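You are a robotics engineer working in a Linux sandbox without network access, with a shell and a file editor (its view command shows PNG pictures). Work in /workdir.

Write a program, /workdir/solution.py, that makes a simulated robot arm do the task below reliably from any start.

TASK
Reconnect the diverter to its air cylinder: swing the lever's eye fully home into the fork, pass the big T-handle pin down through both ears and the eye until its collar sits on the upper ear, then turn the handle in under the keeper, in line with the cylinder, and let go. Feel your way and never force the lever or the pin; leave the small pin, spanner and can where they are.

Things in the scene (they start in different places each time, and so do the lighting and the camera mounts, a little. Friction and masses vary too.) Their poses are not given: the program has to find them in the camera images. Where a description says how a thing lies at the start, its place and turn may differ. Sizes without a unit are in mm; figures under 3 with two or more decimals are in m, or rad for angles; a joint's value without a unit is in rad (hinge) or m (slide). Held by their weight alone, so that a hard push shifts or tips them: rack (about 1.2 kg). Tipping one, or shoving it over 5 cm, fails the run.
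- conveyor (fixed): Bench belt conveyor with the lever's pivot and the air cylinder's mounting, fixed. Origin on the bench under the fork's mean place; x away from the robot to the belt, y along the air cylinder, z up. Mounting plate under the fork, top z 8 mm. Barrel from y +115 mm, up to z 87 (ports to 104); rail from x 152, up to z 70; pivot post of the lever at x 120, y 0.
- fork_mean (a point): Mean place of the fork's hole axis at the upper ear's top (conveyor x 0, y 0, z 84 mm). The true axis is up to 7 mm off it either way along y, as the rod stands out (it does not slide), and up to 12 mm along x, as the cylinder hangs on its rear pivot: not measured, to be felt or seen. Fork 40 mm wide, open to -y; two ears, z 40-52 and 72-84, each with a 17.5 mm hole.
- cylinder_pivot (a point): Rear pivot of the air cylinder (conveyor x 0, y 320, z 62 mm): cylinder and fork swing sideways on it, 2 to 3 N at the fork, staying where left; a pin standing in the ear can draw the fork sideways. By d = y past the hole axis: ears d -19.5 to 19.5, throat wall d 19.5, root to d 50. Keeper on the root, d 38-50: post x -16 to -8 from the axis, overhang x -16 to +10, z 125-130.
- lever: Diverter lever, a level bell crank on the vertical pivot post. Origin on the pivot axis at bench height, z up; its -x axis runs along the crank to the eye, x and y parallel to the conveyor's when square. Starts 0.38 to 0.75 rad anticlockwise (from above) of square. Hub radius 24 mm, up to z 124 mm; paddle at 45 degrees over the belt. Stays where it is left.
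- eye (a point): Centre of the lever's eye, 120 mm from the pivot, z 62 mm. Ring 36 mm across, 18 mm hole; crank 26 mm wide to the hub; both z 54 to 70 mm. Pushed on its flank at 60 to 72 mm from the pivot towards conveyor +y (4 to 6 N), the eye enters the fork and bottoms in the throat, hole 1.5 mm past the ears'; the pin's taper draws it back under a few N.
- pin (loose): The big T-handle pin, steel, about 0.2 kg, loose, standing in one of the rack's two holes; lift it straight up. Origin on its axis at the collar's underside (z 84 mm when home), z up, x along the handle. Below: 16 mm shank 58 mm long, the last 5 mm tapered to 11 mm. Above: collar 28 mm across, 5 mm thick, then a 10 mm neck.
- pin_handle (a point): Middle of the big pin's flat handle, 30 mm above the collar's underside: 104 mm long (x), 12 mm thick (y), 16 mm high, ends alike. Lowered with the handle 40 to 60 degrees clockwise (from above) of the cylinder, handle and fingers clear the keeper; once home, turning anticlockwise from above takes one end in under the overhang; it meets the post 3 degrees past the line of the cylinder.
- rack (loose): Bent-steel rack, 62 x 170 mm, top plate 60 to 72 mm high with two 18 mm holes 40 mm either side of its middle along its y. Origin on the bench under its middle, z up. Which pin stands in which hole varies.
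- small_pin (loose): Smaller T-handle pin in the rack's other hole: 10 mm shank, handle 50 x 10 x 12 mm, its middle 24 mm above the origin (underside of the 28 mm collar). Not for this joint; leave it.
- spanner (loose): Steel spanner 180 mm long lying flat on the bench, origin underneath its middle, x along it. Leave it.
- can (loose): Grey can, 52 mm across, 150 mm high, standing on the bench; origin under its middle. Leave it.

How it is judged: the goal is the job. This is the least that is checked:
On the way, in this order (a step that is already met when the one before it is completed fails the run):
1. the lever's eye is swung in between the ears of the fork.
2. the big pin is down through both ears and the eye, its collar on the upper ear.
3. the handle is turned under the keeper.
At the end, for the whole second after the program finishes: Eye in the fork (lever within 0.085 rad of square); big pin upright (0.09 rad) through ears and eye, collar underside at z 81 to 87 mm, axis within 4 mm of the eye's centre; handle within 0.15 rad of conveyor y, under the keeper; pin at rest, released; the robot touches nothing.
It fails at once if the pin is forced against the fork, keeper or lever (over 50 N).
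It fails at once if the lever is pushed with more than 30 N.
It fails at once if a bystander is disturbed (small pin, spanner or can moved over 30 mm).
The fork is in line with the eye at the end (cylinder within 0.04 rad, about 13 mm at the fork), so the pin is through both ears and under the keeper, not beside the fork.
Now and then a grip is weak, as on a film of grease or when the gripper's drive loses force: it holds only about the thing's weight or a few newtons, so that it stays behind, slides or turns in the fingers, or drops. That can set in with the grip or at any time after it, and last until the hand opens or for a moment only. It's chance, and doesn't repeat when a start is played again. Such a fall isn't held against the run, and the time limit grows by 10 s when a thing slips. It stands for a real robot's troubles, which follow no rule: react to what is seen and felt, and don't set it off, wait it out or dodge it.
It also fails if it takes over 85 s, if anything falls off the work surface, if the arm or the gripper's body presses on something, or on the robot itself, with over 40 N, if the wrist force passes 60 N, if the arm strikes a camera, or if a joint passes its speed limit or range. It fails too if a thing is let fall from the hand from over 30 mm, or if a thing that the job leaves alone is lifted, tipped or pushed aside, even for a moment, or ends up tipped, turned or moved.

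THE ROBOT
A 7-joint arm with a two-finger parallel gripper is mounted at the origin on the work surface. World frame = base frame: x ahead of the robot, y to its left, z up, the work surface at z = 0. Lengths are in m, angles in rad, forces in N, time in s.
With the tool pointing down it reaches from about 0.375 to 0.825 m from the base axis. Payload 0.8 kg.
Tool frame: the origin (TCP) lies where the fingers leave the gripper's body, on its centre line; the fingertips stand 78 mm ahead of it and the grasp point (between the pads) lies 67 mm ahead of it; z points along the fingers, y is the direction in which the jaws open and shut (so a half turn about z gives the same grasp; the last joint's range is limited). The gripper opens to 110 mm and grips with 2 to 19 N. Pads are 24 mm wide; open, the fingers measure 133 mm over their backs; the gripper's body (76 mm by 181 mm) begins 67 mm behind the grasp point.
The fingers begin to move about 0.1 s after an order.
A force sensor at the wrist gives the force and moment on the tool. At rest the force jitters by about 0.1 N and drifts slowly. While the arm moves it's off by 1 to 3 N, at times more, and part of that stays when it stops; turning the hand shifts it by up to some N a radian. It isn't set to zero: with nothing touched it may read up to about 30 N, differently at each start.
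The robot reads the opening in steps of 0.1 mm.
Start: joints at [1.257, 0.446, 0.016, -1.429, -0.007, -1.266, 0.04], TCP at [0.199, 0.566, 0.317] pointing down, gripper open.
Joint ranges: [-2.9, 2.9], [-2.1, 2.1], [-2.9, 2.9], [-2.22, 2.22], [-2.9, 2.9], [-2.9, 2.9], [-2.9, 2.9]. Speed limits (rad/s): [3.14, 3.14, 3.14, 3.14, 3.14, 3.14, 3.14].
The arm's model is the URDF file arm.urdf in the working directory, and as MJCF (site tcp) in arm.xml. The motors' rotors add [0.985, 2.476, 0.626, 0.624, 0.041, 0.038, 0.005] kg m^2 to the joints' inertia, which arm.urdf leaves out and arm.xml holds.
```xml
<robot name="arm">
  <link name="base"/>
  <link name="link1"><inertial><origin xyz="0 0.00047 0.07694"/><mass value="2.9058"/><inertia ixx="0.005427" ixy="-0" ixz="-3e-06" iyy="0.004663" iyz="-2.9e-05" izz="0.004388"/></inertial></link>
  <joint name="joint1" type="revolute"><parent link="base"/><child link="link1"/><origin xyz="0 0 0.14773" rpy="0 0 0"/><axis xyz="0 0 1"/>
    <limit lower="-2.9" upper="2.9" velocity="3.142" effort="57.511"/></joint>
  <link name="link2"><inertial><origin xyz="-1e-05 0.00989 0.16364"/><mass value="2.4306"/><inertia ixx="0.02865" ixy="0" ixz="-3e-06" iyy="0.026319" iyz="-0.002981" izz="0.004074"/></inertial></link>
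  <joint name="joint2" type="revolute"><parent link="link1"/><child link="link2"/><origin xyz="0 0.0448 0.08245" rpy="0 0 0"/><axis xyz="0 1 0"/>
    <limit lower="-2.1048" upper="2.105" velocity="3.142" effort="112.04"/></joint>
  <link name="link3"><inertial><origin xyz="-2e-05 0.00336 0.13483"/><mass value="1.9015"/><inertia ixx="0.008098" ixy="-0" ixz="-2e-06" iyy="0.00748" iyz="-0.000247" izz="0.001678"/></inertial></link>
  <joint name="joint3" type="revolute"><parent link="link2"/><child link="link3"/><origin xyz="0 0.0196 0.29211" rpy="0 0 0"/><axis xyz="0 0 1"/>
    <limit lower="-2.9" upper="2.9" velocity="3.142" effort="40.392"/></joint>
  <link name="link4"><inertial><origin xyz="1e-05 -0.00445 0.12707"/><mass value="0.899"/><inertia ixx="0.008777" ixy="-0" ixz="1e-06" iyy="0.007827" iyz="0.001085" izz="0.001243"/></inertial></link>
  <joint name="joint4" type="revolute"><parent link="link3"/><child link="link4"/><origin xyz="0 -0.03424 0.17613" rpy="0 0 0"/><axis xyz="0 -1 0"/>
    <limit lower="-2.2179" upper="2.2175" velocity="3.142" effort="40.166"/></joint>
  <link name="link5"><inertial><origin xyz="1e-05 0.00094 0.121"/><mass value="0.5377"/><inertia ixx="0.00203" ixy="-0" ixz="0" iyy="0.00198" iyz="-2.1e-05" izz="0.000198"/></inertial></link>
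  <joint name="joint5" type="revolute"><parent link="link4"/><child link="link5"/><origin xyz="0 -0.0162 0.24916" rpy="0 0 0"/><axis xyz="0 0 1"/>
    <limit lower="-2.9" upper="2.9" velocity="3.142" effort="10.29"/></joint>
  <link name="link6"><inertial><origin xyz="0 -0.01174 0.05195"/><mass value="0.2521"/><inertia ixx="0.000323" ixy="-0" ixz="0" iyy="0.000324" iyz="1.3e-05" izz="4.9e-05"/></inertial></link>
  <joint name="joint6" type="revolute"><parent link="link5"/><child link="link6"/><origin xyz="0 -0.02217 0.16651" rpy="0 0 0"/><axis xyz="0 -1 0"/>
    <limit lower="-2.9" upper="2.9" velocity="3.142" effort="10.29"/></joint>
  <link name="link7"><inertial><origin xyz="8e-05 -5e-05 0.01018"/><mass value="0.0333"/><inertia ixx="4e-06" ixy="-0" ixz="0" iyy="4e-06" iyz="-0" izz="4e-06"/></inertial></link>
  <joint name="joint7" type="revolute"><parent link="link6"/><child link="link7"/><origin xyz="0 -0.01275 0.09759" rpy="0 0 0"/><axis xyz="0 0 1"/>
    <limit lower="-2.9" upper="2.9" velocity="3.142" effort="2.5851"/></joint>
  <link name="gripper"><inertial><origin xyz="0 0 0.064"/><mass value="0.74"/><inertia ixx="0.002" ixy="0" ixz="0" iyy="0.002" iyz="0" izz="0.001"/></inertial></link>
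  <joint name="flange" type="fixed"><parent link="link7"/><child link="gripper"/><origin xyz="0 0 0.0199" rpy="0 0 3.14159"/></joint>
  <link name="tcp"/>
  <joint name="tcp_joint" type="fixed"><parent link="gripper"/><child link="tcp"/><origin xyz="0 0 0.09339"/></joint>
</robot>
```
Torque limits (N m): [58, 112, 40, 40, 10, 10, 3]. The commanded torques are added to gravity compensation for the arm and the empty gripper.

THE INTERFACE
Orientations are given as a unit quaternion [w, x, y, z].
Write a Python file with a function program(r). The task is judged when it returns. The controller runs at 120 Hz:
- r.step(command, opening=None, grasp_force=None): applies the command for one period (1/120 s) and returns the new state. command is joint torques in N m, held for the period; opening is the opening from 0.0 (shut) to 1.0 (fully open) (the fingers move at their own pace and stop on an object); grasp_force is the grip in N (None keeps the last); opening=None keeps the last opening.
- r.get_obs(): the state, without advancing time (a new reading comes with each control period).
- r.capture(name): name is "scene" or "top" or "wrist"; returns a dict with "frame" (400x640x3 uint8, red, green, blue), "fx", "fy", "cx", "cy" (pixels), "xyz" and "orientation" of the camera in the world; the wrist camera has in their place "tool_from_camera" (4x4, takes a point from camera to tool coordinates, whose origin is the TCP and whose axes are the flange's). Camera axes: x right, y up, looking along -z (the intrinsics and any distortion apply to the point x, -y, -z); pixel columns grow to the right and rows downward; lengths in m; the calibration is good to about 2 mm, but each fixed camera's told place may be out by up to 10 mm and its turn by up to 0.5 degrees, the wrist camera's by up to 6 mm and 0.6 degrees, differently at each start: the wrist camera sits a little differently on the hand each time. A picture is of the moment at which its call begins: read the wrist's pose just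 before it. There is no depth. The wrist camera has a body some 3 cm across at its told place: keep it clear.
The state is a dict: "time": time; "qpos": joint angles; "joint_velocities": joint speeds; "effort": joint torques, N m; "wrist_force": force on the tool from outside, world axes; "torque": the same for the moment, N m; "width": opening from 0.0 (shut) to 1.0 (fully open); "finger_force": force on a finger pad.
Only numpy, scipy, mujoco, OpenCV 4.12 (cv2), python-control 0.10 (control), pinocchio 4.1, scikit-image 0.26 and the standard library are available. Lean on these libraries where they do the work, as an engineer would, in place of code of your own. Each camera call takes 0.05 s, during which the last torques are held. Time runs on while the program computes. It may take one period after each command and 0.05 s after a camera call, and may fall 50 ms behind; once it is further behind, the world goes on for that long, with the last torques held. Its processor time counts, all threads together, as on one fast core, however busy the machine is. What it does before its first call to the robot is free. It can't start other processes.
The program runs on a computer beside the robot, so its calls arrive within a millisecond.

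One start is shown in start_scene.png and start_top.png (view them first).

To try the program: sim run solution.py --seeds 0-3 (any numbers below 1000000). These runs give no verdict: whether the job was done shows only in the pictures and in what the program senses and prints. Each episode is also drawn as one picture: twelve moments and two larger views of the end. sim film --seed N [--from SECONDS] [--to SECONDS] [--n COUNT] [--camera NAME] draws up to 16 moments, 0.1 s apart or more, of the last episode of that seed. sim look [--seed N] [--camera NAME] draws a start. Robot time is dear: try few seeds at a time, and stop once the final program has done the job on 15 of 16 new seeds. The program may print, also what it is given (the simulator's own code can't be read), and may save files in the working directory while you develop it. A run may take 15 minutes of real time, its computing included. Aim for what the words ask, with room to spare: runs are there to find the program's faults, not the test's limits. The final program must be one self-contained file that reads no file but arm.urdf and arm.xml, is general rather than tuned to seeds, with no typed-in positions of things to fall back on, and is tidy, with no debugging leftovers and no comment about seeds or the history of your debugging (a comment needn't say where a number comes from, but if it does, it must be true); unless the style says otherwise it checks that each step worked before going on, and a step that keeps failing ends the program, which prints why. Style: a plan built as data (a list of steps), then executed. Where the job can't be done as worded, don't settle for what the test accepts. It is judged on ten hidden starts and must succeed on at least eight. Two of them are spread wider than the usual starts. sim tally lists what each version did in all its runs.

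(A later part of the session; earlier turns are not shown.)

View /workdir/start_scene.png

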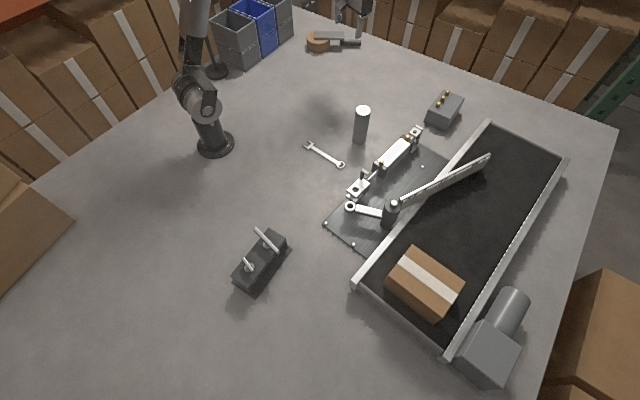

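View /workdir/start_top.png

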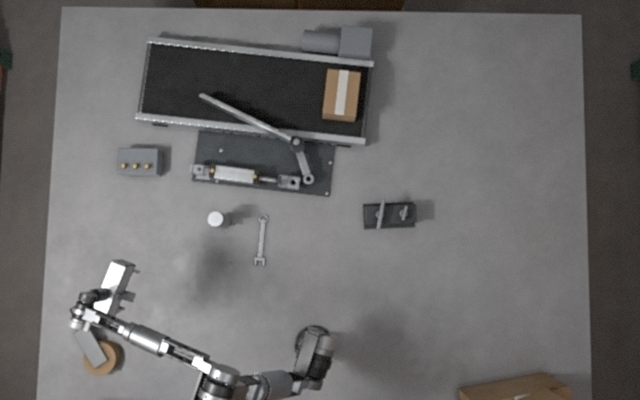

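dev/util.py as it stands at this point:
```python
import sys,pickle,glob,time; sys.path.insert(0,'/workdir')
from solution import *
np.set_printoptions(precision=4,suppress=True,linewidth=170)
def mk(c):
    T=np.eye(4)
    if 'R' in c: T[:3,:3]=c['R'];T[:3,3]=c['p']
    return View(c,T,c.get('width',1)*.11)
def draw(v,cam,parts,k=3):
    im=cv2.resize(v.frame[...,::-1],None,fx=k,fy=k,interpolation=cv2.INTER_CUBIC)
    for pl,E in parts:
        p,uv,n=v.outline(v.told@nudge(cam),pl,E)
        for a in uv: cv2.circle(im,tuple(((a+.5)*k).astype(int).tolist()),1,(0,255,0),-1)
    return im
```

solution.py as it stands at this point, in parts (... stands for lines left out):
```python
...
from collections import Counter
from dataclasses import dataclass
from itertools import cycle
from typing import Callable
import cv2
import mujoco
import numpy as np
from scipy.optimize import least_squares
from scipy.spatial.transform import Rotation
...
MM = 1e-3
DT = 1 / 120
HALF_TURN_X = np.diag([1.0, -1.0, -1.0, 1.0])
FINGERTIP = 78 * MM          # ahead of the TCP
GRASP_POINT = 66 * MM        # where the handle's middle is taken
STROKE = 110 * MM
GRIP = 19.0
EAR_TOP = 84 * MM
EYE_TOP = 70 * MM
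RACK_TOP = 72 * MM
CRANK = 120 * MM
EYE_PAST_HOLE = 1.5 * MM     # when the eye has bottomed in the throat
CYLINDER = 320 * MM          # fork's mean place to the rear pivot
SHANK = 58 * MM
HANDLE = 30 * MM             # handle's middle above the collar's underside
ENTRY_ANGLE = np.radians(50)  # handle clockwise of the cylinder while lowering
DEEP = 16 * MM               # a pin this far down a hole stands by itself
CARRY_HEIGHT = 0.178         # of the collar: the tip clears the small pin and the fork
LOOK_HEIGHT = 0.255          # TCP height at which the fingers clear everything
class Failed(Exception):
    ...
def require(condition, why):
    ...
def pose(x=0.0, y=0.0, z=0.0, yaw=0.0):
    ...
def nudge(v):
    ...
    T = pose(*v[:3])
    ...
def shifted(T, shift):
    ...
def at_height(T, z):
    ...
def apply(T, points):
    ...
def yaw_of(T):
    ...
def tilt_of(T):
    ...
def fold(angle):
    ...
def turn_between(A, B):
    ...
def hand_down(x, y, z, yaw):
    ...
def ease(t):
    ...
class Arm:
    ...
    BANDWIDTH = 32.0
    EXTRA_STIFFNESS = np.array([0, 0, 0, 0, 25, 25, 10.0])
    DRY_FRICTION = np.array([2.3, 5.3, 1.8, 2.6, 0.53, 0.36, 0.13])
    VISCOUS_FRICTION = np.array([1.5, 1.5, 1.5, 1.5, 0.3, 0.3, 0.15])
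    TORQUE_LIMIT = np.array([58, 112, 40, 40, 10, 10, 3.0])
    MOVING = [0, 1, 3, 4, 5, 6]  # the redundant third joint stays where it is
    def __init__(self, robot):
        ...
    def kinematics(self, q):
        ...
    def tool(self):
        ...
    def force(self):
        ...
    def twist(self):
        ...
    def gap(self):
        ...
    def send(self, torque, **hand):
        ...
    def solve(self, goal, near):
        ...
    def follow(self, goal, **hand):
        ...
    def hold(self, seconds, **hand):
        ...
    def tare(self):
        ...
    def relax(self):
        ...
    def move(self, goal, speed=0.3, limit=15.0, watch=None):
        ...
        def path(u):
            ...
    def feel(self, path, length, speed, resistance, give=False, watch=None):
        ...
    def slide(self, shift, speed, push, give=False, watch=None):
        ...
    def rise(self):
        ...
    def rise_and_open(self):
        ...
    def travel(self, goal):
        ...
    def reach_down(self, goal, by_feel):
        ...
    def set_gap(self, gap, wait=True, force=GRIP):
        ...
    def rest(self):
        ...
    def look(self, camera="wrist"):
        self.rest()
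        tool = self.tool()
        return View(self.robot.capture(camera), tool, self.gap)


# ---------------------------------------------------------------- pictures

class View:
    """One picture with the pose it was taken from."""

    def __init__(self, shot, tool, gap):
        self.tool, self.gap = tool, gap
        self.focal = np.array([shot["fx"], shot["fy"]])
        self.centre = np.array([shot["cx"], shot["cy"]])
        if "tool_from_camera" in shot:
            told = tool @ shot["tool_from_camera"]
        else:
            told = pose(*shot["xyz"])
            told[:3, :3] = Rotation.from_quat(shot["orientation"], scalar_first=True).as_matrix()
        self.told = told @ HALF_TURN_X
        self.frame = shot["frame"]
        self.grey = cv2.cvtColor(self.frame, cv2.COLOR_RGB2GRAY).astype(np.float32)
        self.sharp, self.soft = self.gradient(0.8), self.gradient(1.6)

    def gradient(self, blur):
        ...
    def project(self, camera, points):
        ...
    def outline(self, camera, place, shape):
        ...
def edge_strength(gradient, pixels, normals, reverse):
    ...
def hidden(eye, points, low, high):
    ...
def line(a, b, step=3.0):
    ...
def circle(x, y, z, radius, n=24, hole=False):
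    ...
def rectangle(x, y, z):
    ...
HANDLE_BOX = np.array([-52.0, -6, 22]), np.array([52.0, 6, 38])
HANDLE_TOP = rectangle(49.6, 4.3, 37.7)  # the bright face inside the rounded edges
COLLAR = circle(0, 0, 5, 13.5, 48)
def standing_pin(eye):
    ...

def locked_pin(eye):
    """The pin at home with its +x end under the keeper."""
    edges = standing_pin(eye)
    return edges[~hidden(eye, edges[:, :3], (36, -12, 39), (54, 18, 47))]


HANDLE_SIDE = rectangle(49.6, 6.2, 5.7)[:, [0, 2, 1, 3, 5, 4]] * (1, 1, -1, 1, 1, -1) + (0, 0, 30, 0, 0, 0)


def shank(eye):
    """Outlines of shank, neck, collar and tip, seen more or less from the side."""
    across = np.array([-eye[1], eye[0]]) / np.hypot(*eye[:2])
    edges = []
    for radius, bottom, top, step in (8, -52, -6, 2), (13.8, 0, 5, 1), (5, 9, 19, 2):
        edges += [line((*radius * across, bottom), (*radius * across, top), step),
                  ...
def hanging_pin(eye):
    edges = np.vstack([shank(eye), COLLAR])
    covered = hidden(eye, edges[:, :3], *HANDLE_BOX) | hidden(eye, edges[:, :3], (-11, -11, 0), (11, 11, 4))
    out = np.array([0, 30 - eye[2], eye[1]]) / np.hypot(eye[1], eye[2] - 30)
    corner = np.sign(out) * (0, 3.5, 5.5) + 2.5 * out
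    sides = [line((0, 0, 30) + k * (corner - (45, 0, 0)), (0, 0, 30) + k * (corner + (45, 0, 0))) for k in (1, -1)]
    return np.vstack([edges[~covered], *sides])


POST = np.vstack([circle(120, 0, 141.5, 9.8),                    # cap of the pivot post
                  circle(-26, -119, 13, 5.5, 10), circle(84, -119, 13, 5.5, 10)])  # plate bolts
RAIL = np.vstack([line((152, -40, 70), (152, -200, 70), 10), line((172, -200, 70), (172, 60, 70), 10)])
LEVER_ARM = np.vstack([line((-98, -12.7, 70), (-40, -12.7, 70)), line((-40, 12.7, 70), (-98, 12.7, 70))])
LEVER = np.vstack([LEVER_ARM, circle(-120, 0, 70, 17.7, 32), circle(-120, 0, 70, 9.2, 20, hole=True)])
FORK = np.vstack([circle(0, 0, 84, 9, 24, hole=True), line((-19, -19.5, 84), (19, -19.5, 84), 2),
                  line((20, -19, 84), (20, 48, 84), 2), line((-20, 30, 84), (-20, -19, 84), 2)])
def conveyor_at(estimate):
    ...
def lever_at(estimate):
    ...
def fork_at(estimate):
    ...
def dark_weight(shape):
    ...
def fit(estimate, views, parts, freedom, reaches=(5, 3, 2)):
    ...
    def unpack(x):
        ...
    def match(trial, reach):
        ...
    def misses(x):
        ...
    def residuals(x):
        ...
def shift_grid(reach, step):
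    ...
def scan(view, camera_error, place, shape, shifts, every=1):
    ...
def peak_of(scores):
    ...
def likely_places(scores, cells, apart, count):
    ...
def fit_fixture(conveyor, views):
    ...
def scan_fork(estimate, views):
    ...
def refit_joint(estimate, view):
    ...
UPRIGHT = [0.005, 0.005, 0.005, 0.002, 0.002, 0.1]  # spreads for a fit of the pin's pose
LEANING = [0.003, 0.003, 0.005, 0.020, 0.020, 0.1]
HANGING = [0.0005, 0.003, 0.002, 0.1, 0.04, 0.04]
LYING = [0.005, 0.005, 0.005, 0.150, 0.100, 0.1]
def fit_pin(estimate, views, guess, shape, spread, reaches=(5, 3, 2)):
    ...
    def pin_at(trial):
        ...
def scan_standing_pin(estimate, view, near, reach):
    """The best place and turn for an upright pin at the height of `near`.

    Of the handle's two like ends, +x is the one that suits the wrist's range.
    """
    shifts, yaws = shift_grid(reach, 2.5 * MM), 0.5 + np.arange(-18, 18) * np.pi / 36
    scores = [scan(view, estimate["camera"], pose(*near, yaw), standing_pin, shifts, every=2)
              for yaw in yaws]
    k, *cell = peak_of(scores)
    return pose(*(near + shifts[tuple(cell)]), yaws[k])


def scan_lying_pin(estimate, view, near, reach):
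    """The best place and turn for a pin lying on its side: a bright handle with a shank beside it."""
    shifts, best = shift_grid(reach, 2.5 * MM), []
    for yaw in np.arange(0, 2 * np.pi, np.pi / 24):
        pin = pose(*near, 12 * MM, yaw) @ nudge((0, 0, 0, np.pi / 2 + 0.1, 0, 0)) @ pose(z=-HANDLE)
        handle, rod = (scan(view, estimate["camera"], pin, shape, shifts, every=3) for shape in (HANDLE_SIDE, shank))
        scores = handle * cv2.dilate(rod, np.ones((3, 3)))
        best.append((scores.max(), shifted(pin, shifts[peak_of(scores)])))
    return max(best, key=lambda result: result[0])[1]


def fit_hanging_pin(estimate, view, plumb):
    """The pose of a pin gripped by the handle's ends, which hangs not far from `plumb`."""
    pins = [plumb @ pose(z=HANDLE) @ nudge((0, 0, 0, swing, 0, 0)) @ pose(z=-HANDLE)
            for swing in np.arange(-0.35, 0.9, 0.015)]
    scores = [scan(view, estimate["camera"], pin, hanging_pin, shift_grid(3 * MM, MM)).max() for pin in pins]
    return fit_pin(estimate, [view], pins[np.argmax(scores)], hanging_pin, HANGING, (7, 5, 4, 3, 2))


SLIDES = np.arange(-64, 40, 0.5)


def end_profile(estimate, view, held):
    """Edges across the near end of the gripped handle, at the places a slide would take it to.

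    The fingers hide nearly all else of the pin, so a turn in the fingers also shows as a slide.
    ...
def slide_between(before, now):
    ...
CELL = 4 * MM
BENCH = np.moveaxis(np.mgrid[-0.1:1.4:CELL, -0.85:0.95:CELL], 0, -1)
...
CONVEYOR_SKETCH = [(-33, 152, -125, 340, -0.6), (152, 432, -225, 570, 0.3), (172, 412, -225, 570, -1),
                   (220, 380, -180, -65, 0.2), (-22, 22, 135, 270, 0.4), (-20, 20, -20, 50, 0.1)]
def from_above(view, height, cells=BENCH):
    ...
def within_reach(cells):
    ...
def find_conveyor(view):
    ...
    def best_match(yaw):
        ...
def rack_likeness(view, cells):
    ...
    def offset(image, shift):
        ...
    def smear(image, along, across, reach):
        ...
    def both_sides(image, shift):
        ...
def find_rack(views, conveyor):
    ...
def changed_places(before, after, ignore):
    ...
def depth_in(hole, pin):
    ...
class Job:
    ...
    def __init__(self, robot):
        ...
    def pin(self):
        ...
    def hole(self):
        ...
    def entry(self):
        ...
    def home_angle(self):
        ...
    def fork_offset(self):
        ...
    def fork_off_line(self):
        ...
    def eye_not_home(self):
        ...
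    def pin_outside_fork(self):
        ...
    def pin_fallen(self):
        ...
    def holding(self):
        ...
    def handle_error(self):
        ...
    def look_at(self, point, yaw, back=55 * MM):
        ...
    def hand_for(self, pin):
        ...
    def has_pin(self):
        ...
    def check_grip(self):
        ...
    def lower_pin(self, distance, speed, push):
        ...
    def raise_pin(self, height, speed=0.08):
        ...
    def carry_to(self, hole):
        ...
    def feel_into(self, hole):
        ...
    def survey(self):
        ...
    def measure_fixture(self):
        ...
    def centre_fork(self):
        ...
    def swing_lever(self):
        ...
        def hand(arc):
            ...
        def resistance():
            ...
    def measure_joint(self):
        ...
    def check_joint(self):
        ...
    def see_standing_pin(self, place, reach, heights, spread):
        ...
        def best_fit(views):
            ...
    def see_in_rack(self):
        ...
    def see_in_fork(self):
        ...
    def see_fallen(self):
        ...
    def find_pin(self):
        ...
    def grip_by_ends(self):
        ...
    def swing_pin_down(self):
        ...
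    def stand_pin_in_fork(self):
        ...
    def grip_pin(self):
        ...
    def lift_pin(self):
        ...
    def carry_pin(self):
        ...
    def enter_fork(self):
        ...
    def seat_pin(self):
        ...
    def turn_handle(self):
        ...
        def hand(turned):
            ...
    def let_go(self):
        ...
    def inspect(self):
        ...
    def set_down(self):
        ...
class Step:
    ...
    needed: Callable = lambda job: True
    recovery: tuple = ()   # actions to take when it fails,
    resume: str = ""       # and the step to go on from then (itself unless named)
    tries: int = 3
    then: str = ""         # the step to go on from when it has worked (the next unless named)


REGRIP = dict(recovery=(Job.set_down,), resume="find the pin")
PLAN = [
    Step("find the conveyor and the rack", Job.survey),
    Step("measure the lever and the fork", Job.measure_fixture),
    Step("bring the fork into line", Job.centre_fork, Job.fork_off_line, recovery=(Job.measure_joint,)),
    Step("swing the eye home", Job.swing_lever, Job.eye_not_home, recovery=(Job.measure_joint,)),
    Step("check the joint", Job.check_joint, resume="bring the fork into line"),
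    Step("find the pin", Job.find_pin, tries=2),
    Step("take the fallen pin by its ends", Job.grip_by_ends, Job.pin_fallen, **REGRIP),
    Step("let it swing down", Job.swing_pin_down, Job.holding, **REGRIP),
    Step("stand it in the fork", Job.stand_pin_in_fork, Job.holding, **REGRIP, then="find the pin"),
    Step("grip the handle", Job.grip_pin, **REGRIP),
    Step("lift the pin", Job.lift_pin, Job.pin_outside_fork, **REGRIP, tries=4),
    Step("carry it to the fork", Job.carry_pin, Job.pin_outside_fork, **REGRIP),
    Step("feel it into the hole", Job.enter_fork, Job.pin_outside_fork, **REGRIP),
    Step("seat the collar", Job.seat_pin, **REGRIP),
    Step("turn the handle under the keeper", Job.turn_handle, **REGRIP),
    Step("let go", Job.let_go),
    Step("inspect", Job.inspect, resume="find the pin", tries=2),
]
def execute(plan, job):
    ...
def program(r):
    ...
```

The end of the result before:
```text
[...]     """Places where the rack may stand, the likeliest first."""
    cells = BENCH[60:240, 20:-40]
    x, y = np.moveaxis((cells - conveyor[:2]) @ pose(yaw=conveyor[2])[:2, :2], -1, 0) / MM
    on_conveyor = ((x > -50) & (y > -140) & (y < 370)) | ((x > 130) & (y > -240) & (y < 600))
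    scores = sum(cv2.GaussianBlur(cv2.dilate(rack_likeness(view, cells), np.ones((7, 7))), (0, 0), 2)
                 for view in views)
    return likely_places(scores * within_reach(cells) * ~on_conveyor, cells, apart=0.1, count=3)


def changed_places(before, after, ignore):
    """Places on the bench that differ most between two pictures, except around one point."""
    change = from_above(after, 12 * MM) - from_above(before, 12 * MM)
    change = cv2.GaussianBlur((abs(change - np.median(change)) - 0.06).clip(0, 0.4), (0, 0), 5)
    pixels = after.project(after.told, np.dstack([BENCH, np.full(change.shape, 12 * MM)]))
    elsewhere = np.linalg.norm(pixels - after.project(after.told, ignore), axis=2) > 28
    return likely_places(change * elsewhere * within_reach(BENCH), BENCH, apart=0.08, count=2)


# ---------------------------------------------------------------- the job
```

```bash
cd /workdir; python - <<'E'
import re
s=open('solution.py').read()
a=s.index("class View"); b=s.index("POST = np")
s=s[:a]+re.sub(r'(?<![.\w])eye\b','lens',s[a:b])+s[b:]
s=s.replace('''        self.frame = shot["frame"]
        self.grey = cv2.cvtColor(self.frame,''','''        self.grey = cv2.cvtColor(shot["frame"],''')
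s=s.replace('''    sides = [line((0, 0, 30) + k * (corner - (45, 0, 0)), (0, 0, 30) + k * (corner + (45, 0, 0))) for k in (1, -1)]
''','''    middle, half = np.array([0, 0, 30]), np.array([45, 0, 0])
    sides = [line(middle + k * (corner - half), middle + k * (corner + half)) for k in (1, -1)]
''')
s=s.replace("def hanging_pin(lens):\n",'def hanging_pin(lens):\n    """The pin gripped by the handle\'s ends: shank, collar and the handle\'s two long outlines."""\n')
s=s.replace('''every=3) for shape in (HANDLE_SIDE, shank))''','''every=3)
                       for shape in (HANDLE_SIDE, shank))''')
s=s.replace("\n\nHANDLE_SIDE =","\n\n# The handle's +y face, uppermost when the pin is lying.\nHANDLE_SIDE =")
s=s.replace('''    shifts, yaws = shift_grid(reach, 2.5 * MM), 0.5 + np.arange(-18, 18) * np.pi / 36
''','''    shifts = shift_grid(reach, 2.5 * MM)
    yaws = np.arctan2(near[1], near[0]) / 2 + 0.55 + np.arange(-18, 18) * np.pi / 36
''')
s=s.replace("SLIDES = np.arange(-64, 40, 0.5)","SLIDES = np.arange(-64, 40, 0.5)  # mm along the pin's axis")
s=s.replace("REGRIP = dict(","# A step with the pin that fails frees the hand and starts again from seeing where the pin is.\nREGRIP = dict(")
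open('solution.py','w').write(s)
u=open('dev/util.py').read().replace("    return View(c,T,c.get('width',1)*.11)","    v=View(c,T,c.get('width',1)*.11); v.frame=c['frame']; return v")
open('dev/util.py','w').write(u)
E
grep -n "lens" solution.py | head -30; grep -n "print(" solution.py; sim run solution.py --seeds 100-103
```

```text
347:            lens, local = (apply(to_tool, p) / MM * side for p in (camera[:3, 3], points))
348:            seen &= ~hidden(lens, local, (-14, half - 1, 50), (14, half + 12, 80))
349:            seen &= ~hidden(lens, local, (-20, half, 0), (20, half + 22, 52))
361:def hidden(lens, points, low, high):
362:    """Which points a box hides from the lens."""
363:    ray = points - lens + 1e-9
364:    a, b = (low - lens) / ray, (high - lens) / ray
371:# from the camera, or a function that gives those rows for a place of the lens.
396:def standing_pin(lens):
397:    return np.vstack([HANDLE_TOP, COLLAR[~hidden(lens, COLLAR[:, :3], *HANDLE_BOX)]])
400:def locked_pin(lens):
402:    edges = standing_pin(lens)
403:    return edges[~hidden(lens, edges[:, :3], (36, -12, 39), (54, 18, 47))]
410:def shank(lens):
412:    across = np.array([-lens[1], lens[0]]) / np.hypot(*lens[:2])
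418:    return np.vstack([*edges, tip[tip[:, :2] @ lens[:2] * (lens[2] + 58) > 0]])
421:def hanging_pin(lens):
423:    edges = np.vstack([shank(lens), COLLAR])
424:    covered = hidden(lens, edges[:, :3], *HANDLE_BOX) | hidden(lens, edges[:, :3], (-11, -11, 0), (11, 11, 4))
425:    out = np.array([0, 30 - lens[2], lens[1]]) / np.hypot(lens[1], lens[2] - 30)
1086:        print(f"         collar at z {self.seen[2, 3] / MM:.1f} mm, {np.linalg.norm(offset[:2]) / MM:.1f} mm "
1147:                print(f"{job.arm.obs['time']:5.1f} s  {step.name}")
1151:            print(f"         failed: {why}")
1163:        print("Done: the pin is home and its handle is under the keeper.")
1165:        print(f"Stopped: {why}.")
seed 100: ran (35.38 s, 1.04 s of it while the program computed)
  peaks (forces smoothed over 0.04 s; joint_speed as a share of its limit): {'wrist_N': 12.22, 'joint_speed': 0.68}
  printed:
      0.0 s  find the conveyor and the rack
      0.3 s  measure the lever and the fork
      6.5 s  bring the fork into line
      9.7 s  swing the eye home
     17.0 s  check the joint
     19.0 s  find the pin
     21.4 s  grip the handle
     23.5 s  lift the pin
     24.3 s  carry it to the fork
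     26.4 s  feel it into the hole
     28.5 s  seat the collar
     29.9 s  turn the handle under the keeper
     31.8 s  let go
     32.8 s  inspect
             collar at z 85.2 mm, 0.3 mm off the hole's axis, handle +0.013 rad off the cylinder's line
    Done: the pin is home and its handle is under the keeper.
seed 101: ran (34.86 s, 1.01 s of it while the program computed)
  peaks (forces smoothed over 0.04 s; joint_speed as a share of its limit): {'wrist_N': 11.65, 'joint_speed': 0.69}
  printed:
      0.0 s  find the conveyor and the rack
      0.3 s  measure the lever and the fork
      6.3 s  bring the fork into line
      9.4 s  swing the eye home
     17.1 s  check the joint
     18.9 s  find the pin
     21.1 s  grip the handle
     23.3 s  lift the pin
     24.1 s  carry it to the fork
     25.9 s  feel it into the hole
     28.0 s  seat the collar
     29.5 s  turn the handle under the keeper
     31.2 s  let go
     32.3 s  inspect
             collar at z 82.6 mm, 0.3 mm off the hole's axis, handle +0.005 rad off the cylinder's line
    Done: the pin is home and its handle is under the keeper.
seed 102: ran (35.78 s, 1.01 s of it while the program computed)
  peaks (forces smoothed over 0.04 s; joint_speed as a share of its limit): {'wrist_N': 12.37, 'joint_speed': 0.69}
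  printed:
      0.0 s  find the conveyor and the rack
      0.3 s  measure the lever and the fork
      6.5 s  bring the fork into line
      9.6 s  swing the eye home
     17.1 s  check the joint
     19.0 s  find the pin
     21.7 s  grip the handle
     23.8 s  lift the pin
     24.6 s  carry it to the fork
     26.9 s  feel it into the hole
     29.0 s  seat the collar
     30.4 s  turn the handle under the keeper
     32.1 s  let go
     33.2 s  inspect
             collar at z 82.7 mm, 0.7 mm off the hole's axis, handle -0.002 rad off the cylinder's line
    Done: the pin is home and its handle is under the keeper.
seed 103: ran (39.48 s, 1.26 s of it while the program computed)
  peaks (forces smoothed over 0.04 s; joint_speed as a share of its limit): {'wrist_N': 12.73, 'joint_speed': 0.69}
  printed:
      0.0 s  find the conveyor and the rack
      0.3 s  measure the lever and the fork
      6.3 s  bring the fork into line
      9.4 s  swing the eye home
     16.0 s  check the joint
     18.0 s  find the pin
     20.4 s  grip the handle
     22.5 s  lift the pin
             failed: the pin has left the fingers
     23.9 s  find the pin
     25.5 s  grip the handle
     27.6 s  lift the pin
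     28.4 s  carry it to the fork
     30.6 s  feel it into the hole
     32.8 s  seat the collar
     34.1 s  turn the handle under the keeper
     35.9 s  let go
     36.9 s  inspect
             collar at z 85.0 mm, 0.6 mm off the hole's axis, handle +0.014 rad off the cylinder's line
    Done: the pin is home and its handle is under the keeper.
seed 100 drawn, picture: /workdir/pics/film_23_100.png
seed 101 drawn, picture: /workdir/pics/film_23_101.png
seed 102 drawn, picture: /workdir/pics/film_23_102.png
seed 103 drawn, picture: /workdir/pics/film_23_103.png
4 run
```

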